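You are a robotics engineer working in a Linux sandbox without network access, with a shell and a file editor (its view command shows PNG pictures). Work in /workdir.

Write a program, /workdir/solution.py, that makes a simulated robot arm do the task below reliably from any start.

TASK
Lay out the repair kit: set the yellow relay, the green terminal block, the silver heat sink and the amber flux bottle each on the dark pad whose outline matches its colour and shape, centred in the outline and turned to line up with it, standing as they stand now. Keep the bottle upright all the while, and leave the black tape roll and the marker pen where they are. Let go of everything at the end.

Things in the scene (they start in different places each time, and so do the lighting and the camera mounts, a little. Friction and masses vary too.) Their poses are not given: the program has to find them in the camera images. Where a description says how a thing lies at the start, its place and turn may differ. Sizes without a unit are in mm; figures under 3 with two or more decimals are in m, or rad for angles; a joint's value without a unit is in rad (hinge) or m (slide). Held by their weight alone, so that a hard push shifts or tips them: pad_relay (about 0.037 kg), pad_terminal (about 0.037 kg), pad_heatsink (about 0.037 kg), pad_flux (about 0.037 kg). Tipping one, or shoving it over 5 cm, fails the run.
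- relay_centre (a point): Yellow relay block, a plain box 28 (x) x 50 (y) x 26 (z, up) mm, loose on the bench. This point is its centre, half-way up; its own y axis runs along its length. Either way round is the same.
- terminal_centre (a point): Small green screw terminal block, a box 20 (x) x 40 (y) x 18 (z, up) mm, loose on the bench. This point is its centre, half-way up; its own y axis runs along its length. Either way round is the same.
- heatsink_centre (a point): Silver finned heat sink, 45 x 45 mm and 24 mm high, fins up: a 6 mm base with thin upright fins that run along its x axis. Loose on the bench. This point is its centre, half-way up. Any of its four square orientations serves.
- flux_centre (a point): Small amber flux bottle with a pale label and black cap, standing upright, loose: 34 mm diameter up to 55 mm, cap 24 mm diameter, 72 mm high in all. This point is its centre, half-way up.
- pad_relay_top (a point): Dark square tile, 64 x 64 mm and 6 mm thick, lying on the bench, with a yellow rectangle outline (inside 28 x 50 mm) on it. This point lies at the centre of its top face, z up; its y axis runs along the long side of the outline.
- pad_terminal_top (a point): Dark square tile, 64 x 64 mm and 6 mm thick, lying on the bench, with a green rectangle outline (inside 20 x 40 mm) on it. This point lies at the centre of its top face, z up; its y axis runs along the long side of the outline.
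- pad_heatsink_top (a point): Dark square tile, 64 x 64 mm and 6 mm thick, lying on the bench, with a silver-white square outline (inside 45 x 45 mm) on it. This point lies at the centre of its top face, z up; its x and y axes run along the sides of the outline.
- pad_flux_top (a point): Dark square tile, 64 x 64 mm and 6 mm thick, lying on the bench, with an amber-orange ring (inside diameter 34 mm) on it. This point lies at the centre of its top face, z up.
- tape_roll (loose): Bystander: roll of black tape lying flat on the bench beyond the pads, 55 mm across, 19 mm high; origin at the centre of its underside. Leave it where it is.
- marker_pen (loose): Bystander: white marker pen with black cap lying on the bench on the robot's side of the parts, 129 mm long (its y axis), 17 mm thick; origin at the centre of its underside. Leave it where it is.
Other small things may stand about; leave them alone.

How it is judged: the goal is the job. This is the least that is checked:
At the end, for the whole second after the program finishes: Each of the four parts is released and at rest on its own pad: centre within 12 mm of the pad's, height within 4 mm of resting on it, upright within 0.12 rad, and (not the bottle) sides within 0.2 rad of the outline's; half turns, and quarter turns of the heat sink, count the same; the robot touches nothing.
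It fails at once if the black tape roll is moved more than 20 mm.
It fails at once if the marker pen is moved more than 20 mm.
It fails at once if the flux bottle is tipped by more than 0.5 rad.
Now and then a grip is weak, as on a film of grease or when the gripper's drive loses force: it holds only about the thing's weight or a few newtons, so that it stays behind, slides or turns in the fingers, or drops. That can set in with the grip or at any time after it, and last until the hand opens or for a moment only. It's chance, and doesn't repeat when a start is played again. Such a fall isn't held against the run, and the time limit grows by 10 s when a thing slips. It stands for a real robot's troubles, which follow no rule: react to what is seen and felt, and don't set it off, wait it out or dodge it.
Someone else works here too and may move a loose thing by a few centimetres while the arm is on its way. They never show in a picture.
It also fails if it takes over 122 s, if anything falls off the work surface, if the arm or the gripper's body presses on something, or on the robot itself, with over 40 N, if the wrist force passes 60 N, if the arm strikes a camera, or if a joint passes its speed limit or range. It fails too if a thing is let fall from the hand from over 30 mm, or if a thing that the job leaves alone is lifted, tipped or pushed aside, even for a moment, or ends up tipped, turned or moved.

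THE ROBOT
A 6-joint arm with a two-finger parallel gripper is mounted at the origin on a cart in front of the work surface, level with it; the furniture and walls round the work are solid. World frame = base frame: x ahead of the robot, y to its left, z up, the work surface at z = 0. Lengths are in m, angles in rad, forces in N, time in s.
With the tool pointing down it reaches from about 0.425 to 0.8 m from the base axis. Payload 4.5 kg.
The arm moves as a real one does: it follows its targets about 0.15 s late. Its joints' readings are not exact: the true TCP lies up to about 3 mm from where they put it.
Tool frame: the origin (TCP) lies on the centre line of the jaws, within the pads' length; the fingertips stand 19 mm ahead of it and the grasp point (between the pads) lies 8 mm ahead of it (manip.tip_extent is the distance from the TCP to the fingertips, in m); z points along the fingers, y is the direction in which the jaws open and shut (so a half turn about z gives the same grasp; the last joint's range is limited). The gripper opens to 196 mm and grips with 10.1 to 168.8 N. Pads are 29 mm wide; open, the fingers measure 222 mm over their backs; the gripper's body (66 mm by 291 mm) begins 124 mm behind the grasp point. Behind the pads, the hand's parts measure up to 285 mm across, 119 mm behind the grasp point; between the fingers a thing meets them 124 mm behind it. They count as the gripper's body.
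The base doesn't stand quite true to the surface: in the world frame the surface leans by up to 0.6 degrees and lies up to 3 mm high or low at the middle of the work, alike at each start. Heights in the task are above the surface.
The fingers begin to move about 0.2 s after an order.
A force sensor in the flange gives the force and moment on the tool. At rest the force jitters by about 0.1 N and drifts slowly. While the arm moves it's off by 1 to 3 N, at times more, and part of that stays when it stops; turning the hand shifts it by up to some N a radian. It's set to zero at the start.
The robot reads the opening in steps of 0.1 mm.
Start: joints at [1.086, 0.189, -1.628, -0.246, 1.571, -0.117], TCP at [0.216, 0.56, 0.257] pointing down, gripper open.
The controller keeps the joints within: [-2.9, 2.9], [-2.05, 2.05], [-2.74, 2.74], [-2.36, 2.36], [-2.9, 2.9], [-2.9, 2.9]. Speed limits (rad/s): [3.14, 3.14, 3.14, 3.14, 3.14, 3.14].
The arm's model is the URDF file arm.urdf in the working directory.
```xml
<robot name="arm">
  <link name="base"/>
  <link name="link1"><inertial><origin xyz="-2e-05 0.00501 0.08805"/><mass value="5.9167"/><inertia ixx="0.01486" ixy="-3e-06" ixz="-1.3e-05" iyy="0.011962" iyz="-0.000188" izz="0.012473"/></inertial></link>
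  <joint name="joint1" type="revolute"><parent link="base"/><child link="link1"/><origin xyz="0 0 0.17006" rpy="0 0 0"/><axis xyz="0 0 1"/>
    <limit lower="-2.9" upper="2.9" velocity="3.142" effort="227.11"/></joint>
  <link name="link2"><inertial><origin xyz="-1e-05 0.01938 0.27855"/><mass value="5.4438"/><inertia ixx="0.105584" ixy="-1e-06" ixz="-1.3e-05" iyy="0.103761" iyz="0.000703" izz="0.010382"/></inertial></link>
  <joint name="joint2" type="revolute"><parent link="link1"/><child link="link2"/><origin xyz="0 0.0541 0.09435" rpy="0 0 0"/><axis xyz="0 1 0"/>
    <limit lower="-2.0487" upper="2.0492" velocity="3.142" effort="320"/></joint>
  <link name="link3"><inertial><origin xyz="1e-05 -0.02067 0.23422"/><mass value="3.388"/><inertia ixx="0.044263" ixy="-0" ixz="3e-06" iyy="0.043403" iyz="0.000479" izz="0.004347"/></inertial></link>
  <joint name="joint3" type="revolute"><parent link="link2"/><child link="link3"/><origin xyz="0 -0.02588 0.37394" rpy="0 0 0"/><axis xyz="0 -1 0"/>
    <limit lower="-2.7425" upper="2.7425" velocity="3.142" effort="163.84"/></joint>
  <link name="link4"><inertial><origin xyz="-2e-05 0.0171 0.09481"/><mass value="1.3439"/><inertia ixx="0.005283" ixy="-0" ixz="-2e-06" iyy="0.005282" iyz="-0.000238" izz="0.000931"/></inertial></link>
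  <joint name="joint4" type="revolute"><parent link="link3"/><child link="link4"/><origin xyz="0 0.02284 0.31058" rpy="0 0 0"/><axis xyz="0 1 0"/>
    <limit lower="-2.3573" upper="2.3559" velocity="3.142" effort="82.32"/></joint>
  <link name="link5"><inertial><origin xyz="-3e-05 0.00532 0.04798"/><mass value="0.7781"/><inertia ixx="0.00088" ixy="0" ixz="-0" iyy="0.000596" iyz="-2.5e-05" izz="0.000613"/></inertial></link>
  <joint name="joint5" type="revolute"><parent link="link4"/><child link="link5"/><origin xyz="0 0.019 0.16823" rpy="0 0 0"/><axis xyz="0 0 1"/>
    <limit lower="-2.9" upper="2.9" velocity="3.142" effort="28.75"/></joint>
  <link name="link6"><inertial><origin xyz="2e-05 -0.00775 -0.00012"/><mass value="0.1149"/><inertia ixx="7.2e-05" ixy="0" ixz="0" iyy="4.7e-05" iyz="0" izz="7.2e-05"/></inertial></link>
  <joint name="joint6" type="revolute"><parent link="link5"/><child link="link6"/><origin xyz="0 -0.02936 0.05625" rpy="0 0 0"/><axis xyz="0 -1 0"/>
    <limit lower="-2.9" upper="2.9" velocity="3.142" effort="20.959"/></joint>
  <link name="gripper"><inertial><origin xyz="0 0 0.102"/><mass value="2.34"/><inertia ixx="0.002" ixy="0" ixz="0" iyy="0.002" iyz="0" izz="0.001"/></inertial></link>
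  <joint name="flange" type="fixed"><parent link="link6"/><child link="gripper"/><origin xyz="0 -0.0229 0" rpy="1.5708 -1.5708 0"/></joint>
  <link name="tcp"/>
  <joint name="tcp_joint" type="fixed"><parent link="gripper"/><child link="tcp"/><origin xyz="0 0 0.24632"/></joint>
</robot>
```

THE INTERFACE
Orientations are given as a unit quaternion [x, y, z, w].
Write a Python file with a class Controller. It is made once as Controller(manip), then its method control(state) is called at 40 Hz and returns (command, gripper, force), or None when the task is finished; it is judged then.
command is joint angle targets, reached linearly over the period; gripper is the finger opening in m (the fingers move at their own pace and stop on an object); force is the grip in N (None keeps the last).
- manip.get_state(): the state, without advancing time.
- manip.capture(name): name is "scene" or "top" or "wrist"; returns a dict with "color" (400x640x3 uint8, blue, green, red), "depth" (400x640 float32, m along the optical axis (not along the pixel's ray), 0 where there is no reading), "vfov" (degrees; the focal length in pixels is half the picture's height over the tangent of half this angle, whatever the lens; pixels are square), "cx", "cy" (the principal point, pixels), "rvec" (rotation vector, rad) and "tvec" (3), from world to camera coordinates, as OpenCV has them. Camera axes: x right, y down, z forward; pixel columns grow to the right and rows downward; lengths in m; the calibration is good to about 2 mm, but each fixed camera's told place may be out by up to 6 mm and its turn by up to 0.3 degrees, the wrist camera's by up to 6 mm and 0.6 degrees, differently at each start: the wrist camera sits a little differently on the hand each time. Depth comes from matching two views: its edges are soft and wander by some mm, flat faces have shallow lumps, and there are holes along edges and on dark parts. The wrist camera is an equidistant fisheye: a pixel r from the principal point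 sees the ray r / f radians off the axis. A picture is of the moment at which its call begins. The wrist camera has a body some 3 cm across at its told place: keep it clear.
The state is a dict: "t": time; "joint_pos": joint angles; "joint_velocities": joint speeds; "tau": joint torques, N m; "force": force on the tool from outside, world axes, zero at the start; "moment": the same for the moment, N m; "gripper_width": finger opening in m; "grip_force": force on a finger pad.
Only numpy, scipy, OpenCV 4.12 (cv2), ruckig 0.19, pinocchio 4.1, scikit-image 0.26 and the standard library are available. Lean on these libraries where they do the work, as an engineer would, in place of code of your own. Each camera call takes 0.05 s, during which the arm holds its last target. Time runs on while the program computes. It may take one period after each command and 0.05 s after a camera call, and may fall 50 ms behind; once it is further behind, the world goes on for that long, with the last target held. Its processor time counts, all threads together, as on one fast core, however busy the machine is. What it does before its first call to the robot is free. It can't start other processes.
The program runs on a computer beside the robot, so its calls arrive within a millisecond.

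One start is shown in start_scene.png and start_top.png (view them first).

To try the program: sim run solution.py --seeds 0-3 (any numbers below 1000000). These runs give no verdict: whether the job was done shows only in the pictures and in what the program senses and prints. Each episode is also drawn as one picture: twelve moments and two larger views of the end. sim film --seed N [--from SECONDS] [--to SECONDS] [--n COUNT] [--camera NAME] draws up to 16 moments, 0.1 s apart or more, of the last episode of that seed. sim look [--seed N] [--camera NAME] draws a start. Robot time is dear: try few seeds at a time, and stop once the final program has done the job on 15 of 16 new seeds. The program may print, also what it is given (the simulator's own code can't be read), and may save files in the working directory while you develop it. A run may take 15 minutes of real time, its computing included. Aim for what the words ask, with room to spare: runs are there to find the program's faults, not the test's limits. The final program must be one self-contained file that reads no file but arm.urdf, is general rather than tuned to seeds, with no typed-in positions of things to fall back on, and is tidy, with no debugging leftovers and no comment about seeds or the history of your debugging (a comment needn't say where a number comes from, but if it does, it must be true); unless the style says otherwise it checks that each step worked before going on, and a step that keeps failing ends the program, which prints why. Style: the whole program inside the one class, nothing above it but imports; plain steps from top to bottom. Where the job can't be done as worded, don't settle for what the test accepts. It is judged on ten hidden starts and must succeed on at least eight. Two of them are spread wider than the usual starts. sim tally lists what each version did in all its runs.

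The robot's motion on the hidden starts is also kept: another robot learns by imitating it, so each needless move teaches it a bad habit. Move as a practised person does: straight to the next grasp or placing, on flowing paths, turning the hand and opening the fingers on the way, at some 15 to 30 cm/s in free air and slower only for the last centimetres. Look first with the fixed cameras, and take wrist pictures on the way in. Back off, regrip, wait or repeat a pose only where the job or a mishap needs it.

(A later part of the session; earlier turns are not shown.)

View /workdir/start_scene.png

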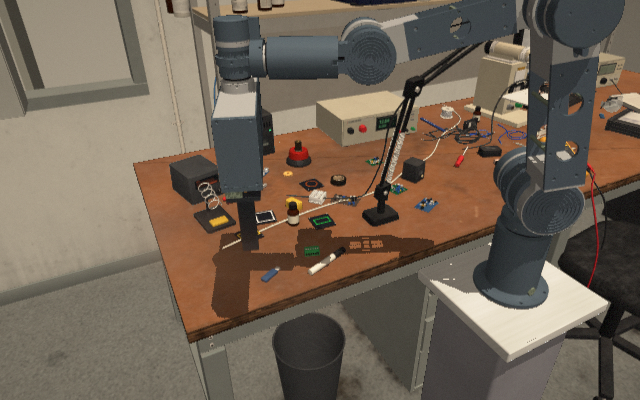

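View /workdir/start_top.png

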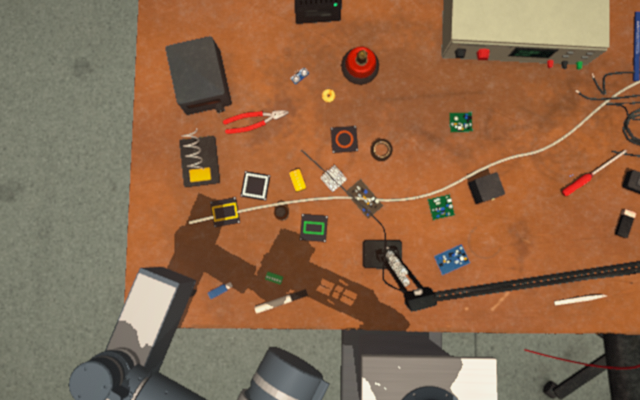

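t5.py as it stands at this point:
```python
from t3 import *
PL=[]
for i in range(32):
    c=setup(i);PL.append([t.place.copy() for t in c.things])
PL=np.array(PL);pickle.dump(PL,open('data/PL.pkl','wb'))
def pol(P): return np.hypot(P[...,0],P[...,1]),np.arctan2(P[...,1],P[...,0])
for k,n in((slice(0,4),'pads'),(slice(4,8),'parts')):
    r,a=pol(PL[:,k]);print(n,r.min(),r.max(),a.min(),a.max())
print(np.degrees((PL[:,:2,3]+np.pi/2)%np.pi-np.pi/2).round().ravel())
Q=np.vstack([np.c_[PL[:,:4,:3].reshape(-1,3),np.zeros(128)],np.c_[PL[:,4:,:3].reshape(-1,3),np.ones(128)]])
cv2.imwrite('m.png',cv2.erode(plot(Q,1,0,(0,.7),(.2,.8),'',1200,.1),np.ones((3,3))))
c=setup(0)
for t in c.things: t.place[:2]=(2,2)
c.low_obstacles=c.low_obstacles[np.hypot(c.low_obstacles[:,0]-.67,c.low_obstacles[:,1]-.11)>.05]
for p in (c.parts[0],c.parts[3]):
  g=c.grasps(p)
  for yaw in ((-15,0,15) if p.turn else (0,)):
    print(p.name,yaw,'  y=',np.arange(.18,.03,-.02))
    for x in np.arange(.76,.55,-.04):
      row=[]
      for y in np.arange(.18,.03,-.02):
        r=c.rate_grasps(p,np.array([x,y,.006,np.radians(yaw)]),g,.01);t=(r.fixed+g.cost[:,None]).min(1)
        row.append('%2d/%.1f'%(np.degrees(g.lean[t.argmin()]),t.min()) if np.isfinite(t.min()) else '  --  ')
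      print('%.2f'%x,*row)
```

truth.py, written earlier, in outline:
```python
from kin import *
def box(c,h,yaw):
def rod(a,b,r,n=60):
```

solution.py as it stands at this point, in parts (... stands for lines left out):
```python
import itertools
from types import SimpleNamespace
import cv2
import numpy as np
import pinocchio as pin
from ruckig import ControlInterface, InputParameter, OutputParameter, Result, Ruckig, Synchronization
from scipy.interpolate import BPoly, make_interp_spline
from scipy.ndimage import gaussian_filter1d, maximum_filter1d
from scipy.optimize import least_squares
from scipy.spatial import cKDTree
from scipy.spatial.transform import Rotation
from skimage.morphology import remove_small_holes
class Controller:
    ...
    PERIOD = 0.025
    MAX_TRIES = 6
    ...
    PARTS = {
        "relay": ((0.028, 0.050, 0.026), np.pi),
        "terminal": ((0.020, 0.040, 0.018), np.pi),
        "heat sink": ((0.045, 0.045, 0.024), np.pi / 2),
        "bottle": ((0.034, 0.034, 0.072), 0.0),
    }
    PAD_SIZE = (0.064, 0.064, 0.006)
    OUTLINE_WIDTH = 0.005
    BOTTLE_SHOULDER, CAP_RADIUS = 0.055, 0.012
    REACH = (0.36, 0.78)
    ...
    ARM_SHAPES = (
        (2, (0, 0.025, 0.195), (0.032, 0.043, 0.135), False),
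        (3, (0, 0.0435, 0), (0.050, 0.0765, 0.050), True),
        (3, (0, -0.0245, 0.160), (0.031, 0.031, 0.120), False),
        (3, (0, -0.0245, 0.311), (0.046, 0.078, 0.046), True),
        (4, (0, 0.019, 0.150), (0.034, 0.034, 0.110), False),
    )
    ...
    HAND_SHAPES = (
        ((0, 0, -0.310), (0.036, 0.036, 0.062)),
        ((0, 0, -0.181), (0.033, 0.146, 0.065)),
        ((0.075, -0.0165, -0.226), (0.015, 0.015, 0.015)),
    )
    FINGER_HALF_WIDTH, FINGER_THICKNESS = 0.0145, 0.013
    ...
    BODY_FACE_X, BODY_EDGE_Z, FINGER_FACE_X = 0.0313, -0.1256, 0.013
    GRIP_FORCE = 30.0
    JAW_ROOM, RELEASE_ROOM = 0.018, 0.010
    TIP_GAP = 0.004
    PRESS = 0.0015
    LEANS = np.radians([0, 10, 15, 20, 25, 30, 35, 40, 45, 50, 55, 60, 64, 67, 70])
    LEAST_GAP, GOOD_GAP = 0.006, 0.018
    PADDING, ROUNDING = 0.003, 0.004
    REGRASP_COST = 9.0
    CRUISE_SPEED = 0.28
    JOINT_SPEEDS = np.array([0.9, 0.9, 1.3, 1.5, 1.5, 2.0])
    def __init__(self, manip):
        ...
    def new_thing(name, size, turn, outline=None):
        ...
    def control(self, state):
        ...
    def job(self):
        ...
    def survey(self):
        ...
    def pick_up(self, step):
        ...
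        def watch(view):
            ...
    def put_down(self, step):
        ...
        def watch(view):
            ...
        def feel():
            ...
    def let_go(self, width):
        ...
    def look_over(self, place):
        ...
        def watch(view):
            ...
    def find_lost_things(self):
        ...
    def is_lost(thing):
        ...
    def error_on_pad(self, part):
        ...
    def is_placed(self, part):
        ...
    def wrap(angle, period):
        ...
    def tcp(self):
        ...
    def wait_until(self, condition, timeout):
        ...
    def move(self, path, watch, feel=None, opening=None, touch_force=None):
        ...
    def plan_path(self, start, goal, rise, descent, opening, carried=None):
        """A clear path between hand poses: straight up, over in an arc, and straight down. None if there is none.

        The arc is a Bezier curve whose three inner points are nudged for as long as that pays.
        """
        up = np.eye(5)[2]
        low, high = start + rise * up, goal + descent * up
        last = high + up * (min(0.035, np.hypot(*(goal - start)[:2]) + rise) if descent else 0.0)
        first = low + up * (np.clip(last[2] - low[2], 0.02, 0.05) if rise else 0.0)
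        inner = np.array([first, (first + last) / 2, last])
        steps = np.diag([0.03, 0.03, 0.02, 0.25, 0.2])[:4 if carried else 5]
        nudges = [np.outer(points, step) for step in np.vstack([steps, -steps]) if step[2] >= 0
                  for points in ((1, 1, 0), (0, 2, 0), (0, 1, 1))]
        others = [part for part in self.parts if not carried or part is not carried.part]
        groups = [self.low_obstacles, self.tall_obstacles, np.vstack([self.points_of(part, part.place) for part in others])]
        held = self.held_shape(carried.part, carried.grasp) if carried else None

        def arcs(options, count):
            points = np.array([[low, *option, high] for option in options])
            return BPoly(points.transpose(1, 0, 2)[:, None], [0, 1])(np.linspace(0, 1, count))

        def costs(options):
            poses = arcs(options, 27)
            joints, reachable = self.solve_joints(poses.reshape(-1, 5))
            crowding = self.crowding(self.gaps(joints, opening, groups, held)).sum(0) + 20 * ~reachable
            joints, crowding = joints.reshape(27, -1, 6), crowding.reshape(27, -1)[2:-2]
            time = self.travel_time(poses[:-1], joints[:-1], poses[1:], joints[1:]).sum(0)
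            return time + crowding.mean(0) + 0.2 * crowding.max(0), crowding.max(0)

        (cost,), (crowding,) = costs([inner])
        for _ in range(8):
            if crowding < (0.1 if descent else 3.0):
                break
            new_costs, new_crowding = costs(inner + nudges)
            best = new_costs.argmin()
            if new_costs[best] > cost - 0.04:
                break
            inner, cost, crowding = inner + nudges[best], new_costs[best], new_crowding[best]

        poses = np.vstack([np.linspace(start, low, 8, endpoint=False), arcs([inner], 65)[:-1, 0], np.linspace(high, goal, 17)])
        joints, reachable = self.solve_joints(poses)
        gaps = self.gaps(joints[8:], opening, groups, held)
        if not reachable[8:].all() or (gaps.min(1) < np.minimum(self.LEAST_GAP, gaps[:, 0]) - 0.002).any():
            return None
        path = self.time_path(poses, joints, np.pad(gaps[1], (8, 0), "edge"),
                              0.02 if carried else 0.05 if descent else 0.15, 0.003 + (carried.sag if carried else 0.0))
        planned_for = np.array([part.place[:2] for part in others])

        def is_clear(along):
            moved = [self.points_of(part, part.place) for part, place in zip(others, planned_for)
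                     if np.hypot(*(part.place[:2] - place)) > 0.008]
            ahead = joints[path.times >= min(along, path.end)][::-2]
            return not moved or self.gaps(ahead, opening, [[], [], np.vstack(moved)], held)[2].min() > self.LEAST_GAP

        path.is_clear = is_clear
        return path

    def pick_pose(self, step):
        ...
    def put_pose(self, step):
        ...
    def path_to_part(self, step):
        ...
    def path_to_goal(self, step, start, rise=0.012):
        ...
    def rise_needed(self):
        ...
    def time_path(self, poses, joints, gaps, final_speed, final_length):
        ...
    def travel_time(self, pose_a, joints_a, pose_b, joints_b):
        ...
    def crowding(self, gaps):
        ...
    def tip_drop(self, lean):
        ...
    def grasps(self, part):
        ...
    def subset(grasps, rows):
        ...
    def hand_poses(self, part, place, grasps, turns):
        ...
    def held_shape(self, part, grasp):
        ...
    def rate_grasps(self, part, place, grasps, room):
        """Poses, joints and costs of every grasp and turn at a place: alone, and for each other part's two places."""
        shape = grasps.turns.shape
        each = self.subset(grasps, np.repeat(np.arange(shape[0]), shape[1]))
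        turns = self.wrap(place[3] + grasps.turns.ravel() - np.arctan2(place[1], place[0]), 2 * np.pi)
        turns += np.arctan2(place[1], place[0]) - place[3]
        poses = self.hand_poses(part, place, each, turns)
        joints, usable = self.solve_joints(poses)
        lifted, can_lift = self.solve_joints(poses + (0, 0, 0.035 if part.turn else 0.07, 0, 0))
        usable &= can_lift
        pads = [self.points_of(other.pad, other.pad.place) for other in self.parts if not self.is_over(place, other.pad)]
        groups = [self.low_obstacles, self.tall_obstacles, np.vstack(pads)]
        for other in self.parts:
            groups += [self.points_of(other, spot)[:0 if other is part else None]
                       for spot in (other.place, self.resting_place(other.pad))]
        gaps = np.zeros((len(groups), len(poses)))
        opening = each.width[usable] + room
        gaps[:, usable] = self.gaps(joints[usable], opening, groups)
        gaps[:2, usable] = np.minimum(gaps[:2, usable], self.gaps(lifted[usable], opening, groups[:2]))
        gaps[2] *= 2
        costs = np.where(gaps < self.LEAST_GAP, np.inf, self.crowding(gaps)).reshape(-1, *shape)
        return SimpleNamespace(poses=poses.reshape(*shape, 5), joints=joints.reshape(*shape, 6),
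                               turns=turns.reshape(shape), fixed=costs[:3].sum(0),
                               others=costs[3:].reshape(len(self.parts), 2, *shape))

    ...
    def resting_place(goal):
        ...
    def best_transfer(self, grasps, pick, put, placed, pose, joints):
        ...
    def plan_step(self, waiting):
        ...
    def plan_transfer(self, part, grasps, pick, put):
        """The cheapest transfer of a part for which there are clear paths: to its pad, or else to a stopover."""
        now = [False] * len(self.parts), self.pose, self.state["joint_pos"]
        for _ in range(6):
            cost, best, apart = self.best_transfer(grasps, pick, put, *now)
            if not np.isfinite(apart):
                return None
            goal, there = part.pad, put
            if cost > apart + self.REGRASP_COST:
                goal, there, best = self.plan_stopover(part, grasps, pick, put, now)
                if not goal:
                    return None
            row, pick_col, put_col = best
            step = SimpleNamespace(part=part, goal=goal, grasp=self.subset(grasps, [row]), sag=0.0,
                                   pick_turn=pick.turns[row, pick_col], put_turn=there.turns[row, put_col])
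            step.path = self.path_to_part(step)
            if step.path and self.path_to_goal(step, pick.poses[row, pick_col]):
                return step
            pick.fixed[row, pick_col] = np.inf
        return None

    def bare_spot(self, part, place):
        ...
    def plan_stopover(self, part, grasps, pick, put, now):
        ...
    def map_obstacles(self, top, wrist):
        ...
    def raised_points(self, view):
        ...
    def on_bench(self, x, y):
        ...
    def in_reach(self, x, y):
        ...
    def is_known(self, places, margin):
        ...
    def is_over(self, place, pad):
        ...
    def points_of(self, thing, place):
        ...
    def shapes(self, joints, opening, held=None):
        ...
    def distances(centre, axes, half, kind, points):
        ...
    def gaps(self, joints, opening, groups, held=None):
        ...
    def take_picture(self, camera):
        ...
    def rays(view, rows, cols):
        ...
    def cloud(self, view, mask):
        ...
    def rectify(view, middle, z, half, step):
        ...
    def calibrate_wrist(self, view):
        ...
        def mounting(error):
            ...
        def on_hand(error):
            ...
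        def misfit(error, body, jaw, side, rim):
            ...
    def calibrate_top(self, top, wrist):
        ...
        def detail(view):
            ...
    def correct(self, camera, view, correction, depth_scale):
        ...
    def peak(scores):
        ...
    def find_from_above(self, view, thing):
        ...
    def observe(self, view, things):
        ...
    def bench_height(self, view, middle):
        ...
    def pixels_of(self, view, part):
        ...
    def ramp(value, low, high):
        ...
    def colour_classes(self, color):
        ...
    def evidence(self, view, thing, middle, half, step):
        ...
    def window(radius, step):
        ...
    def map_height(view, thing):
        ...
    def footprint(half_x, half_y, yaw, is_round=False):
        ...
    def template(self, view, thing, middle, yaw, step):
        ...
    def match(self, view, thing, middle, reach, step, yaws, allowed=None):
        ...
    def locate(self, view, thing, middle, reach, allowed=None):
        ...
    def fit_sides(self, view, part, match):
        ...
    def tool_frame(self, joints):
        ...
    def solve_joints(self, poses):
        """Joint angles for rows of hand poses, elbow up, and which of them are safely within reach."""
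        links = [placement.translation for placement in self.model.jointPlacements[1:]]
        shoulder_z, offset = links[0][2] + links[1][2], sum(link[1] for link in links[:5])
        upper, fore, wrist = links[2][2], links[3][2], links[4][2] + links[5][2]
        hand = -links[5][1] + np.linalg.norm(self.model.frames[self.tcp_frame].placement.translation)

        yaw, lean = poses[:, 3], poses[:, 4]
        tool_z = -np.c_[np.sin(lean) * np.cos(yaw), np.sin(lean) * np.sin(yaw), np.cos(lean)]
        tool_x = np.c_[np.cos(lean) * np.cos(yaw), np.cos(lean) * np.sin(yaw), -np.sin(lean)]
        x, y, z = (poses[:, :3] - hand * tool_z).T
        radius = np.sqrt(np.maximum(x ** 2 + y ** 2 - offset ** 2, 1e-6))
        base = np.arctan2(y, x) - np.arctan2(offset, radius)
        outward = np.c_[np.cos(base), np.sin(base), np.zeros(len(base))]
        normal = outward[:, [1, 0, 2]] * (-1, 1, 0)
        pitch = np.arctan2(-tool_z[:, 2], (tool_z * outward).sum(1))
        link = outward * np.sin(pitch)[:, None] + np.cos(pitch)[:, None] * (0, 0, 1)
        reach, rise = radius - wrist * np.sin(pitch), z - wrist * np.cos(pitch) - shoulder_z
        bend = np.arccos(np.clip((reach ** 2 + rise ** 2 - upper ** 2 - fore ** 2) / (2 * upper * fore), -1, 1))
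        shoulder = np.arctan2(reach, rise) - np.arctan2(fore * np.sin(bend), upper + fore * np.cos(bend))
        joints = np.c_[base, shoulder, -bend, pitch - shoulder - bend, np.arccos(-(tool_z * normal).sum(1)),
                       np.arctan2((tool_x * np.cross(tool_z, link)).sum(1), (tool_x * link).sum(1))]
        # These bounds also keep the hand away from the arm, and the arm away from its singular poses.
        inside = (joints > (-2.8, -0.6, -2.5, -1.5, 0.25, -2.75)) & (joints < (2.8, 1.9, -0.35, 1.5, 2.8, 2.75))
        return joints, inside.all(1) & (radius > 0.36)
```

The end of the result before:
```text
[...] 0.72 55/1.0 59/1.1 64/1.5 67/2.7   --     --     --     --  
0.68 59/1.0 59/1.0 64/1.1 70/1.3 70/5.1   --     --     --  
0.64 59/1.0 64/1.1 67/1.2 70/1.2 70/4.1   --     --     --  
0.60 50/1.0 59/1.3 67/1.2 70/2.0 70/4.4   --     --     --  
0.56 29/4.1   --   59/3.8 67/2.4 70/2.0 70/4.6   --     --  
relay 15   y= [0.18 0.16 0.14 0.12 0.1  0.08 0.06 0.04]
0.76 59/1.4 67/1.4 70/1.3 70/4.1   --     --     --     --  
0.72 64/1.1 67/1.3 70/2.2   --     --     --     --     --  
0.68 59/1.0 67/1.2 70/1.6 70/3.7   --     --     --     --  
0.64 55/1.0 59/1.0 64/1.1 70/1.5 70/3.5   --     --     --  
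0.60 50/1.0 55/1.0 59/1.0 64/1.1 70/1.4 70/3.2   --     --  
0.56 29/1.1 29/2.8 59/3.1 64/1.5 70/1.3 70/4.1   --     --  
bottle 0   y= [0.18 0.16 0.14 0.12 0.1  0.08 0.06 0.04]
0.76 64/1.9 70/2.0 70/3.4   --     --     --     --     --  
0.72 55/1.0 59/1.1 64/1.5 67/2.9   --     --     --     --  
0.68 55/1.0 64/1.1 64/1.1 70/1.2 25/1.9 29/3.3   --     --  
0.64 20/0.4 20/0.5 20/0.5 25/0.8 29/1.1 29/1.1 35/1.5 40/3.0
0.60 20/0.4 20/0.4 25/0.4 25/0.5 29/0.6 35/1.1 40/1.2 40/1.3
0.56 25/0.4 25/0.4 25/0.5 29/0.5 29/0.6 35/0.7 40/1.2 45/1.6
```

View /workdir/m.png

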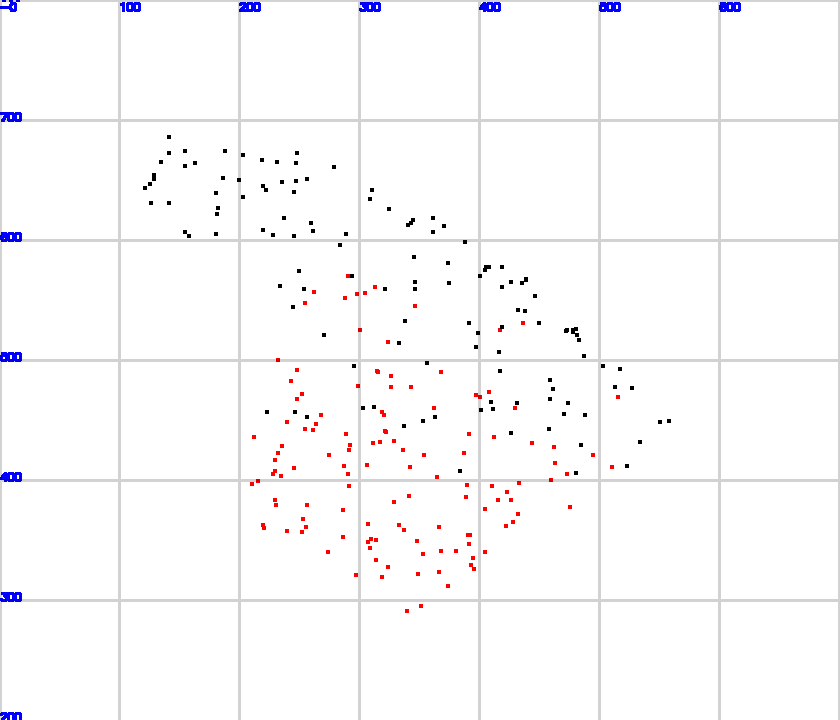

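```bash
cd /workdir; export OMP_NUM_THREADS=1 OPENBLAS_NUM_THREADS=1; python3 - <<'E'
s=open('solution.py').read()
s=s.replace("(2.8, 1.9, -0.35, 1.5","(2.8, 1.9, -0.2, 1.5")
s=s.replace('''        if not reachable[8:].all() or (gaps.min(1) < np.minimum(self.LEAST_GAP, gaps[:, 0]) - 0.002).any():
''','''        wanted = np.minimum((self.LEAST_GAP, 2 * self.LEAST_GAP, self.LEAST_GAP), gaps[:, 0])
        wanted[1] = min(wanted[1], max(gaps[1, -17:].min(), self.LEAST_GAP))
        if not reachable[8:].all() or (gaps.min(1) < wanted - 0.0015).any():
''').replace("for _ in range(6):\n            cost, best","for _ in range(8):\n            cost, best")
s=s.replace("poses + (0, 0, 0.035 if part.turn else 0.07, 0, 0)","poses + (0, 0, 0.03 if part.turn else 0.07, 0, 0)")
open('solution.py','w').write(s)
E
python3 t3.py | grep -e FAIL -e shift -e Err -e '\*' -e ' c[-0-6] '; python3 t5.py | tail -28;  python3 - <<'E'
from truth import *
for p in [(.675,.135),(.68,.17),(.65,.125)]:
  for yaw in (76,80,84):
    for sh in (.007,.015,.02):
      row=[]
      for t in range(40,75,5):
        y=np.radians(yaw);q=ik(hand((p[0]+sh*np.cos(y),p[1]+sh*np.sin(y),.031),y,np.radians(t)))
        row.append('        --' if q is None else '%4d/%d %.1f'%(clr(q)*1000,clr(q,1).argmin(),-q[2]))
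      print(p,yaw,sh,*row)
E
```

```text
6 20s heat L40 w45 y43>100 1.7+2.2s c13 [209] | bott L14 w34 y90>135 1.6+1.5s c13 [166] | rela L29 w28 y123>86 1.3+1.5s c15 [84] | term* L35 w20 y128>113 1.2+1.2s c16 [226] | term L14 w20 y113>85 0.8+1.3s c20 [53]
9 22s rela L10 w28 y95>97 1.8+1.4s c24 [160] | heat* L25 w45 y62>77 1.3+1.0s c26 [252] | heat L59 w45 y77>77 1.5+1.6s c15 [175] | bott L50 w34 y45>90 1.9+1.7s c15 [159] | term L20 w20 y123>102 2.3+1.8s c18 [120]
17 21s term L35 w20 y151>93 1.7+2.0s c13 [166] | bott L29 w34 y75>105 1.2+1.3s c14 [145] | rela* L40 w50 y96>24 1.5+1.3s c12 [252] | heat L25 w45 y22>3 1.1+1.3s c12 [67] | rela L64 w28 y114>85 1.8+1.9s c17 [117]
18 23s heat L29 w45 y107>96 2.1+1.7s c22 [154] | bott L29 w34 y74>120 1.4+1.6s c16 [115] | rela L10 w28 y162>77 1.4+1.6s c30 [54] | term* L0 w20 y-1>-58 1.2+1.1s c58 [126] | term L64 w20 y121>92 2.2+2.5s c14 [133]
23 18s bott L10 w34 y74>105 1.7+1.7s c19 [147] | heat L25 w45 y88>175 1.5+1.7s c1 [122] | rela L50 w28 y139>78 1.6+2.2s c72 [74] | term L40 w20 y41>82 1.0+2.1s c16 [69]
29 17s heat L10 w45 y69>93 1.6+1.6s c19 [196] | rela L29 w28 y128>84 1.1+1.4s c19 [177] | term L35 w40 y41>-2 1.0+2.2s c5 [264] | bott L59 w34 y74>90 1.5+2.0s c15 [127]
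30 21s term L0 w20 y32>79 1.7+1.2s c16 [202] | heat L20 w45 y90>94 1.5+1.3s c25 [212] | rela* L29 w28 y34>93 1.3+1.1s c33 [286] | rela L64o w28 y93>93 1.3+2.1s c10 [286] | bott L40 w34 y74>89 1.9+1.5s c9 [190]
31 22s term L10 w20 y74>79 1.8+1.7s c17 [225] | rela* L25 w50 y59>27 1.5+1.6s c18 [1204] | rela L10 w28 y117>88 1.3+1.5s c28 [193] | bott L40 w34 y104>105 1.4+1.8s c14 [136] | heat L35 w45 y122>103 1.2+1.9s c14 [86]
shift [-0.0004 -0.0018] truth [ 1.4122  5.3812  8.3247  8.8553  8.9473  9.1176  9.3676  9.3676  9.4092 10.2126] truth-perceived -1.3843947338844154 [-6.8315 -5.8811 -5.3494 -5.2107 -4.7357 -4.5597 -4.4006 -3.6699]
relay -15   y= [0.18 0.16 0.14 0.12 0.1  0.08 0.06 0.04]
0.76   --     --     --     --     --     --     --     --  
0.72   --     --     --     --     --     --     --     --  
0.68 50/3.3   --     --     --     --     --     --     --  
0.64 55/1.0 59/1.1 59/4.7   --     --     --     --     --  
0.60 55/1.0 59/1.2 64/1.1 70/1.3 70/3.3   --     --     --  
0.56 55/2.8   --     --   70/3.4 70/1.5 70/3.9   --     --  
relay 0   y= [0.18 0.16 0.14 0.12 0.1  0.08 0.06 0.04]
0.76 50/3.5 55/3.1 59/3.5   --     --     --     --     --  
0.72 55/1.0 59/1.1 67/1.2 67/2.7   --     --     --     --  
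0.68 59/1.0 59/1.0 64/1.1 70/1.3 70/5.1   --     --     --  
0.64 59/1.0 64/1.1 67/1.2 70/1.2 70/3.8   --     --     --  
0.60 50/1.0 59/1.3 67/1.2 70/2.0 70/4.4   --     --     --  
0.56 29/4.1   --   59/3.8 67/2.4 70/2.0 70/4.6   --     --  
relay 15   y= [0.18 0.16 0.14 0.12 0.1  0.08 0.06 0.04]
0.76 59/1.4 67/1.4 70/1.2 70/3.6   --     --     --     --  
0.72 64/1.1 67/1.2 70/2.1   --     --     --     --     --  
0.68 59/1.0 67/1.2 70/1.6 70/3.7   --     --     --     --  
0.64 55/1.0 59/1.0 64/1.1 70/1.5 70/3.5   --     --     --  
0.60 50/1.0 55/1.0 59/1.0 64/1.1 70/1.4 70/3.2   --     --  
0.56 29/1.1 29/2.8 59/3.1 64/1.5 70/1.3 70/4.1   --     --  
bottle 0   y= [0.18 0.16 0.14 0.12 0.1  0.08 0.06 0.04]
0.76 64/1.9 70/2.0 70/3.4   --     --     --     --     --  
0.72 55/1.0 59/1.1 64/1.5 67/2.9   --     --     --     --  
0.68 55/1.0 64/1.1 64/1.1 70/1.2 25/1.9 29/3.3   --     --  
0.64 20/0.4 20/0.5 20/0.5 25/0.8 29/1.1 29/1.1 35/1.5 40/3.0
0.60 20/0.4 20/0.4 25/0.4 25/0.5 29/0.6 35/1.1 40/1.2 40/1.3
0.56 25/0.4 25/0.4 25/0.5 29/0.5 29/0.6 35/0.7 40/1.2 45/1.6
(0.675, 0.135) 76 0.007  -12/2 1.0   -9/1 0.9   -4/1 0.8    0/1 0.6         --         --         --
(0.675, 0.135) 76 0.015  -13/1 1.0   -7/1 0.9   -1/1 0.7    3/1 0.5         --         --         --
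(0.675, 0.135) 76 0.02  -11/1 1.0   -5/1 0.9    0/1 0.7    4/1 0.4         --         --         --
(0.675, 0.135) 80 0.007  -11/2 1.1   -8/2 1.0    0/1 0.9    4/1 0.7    9/1 0.5         --         --
(0.675, 0.135) 80 0.015  -12/2 1.1   -6/2 1.0    2/1 0.9    7/1 0.7   11/1 0.4         --         --
(0.675, 0.135) 80 0.02  -12/2 1.1   -4/2 1.0    3/1 0.8    8/1 0.7   13/1 0.4         --         --
(0.675, 0.135) 84 0.007  -11/2 1.2  -15/2 1.1   -7/2 1.0    5/2 0.9   13/1 0.7   17/1 0.5         --
(0.675, 0.135) 84 0.015  -11/2 1.2  -14/2 1.1   -4/2 1.0    8/2 0.9   15/1 0.7   19/1 0.4         --
(0.675, 0.135) 84 0.02  -11/2 1.2  -12/2 1.1   -1/2 1.0   11/2 0.8   17/1 0.6   22/1 0.3         --
(0.68, 0.17) 76 0.007   -3/1 0.9    2/1 0.8    7/1 0.5         --         --         --         --
(0.68, 0.17) 76 0.015   -1/1 0.9    4/1 0.7   10/1 0.5         --         --         --         --
(0.68, 0.17) 76 0.02    0/1 0.8    6/1 0.7   11/1 0.4         --         --         --         --
(0.68, 0.17) 80 0.007   -7/2 1.0    3/2 0.9   11/1 0.7   16/1 0.5         --         --         --
(0.68, 0.17) 80 0.015   -4/2 1.0    8/2 0.8   13/1 0.7   18/1 0.4         --         --         --
(0.68, 0.17) 80 0.02   -3/2 0.9    9/1 0.8   15/1 0.6   20/1 0.4         --         --         --
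(0.68, 0.17) 84 0.007  -14/2 1.1   -4/2 1.0    8/2 0.9   20/1 0.7   24/1 0.5         --         --
(0.68, 0.17) 84 0.015  -12/2 1.1   -1/2 1.0   12/2 0.8   22/1 0.6   27/1 0.4         --         --
(0.68, 0.17) 84 0.02  -10/2 1.0    0/2 0.9   15/2 0.8   24/1 0.6   29/1 0.3         --         --
(0.65, 0.125) 76 0.007   -6/2 1.2  -11/2 1.1   -4/1 1.0    0/1 0.8    5/1 0.6         --         --
(0.65, 0.125) 76 0.015   -6/2 1.2  -12/2 1.1   -1/1 0.9    3/1 0.7    7/1 0.5         --         --
(0.65, 0.125) 76 0.02   -7/2 1.1  -11/2 1.0    0/1 0.9    5/1 0.7    9/1 0.5         --         --
(0.65, 0.125) 80 0.007   -7/2 1.3  -10/2 1.2  -11/2 1.1    0/2 0.9    9/1 0.8   13/1 0.5         --
(0.65, 0.125) 80 0.015   -7/2 1.2  -10/2 1.1   -9/2 1.0    4/2 0.9   12/1 0.7   16/1 0.4         --
(0.65, 0.125) 80 0.02   -7/2 1.2  -11/2 1.1   -8/2 1.0    6/2 0.9   14/1 0.7   17/1 0.4         --
(0.65, 0.125) 84 0.007  -10/2 1.4  -11/2 1.3  -13/2 1.2   -8/2 1.1    3/2 0.9   17/1 0.7   21/1 0.5
(0.65, 0.125) 84 0.015  -10/2 1.3  -11/2 1.2  -12/2 1.1   -5/2 1.0    8/2 0.9   20/1 0.7   24/1 0.4
(0.65, 0.125) 84 0.02   -9/2 1.3  -11/2 1.2  -10/2 1.1   -3/2 1.0   11/2 0.9   22/1 0.7   29/1 0.3
```

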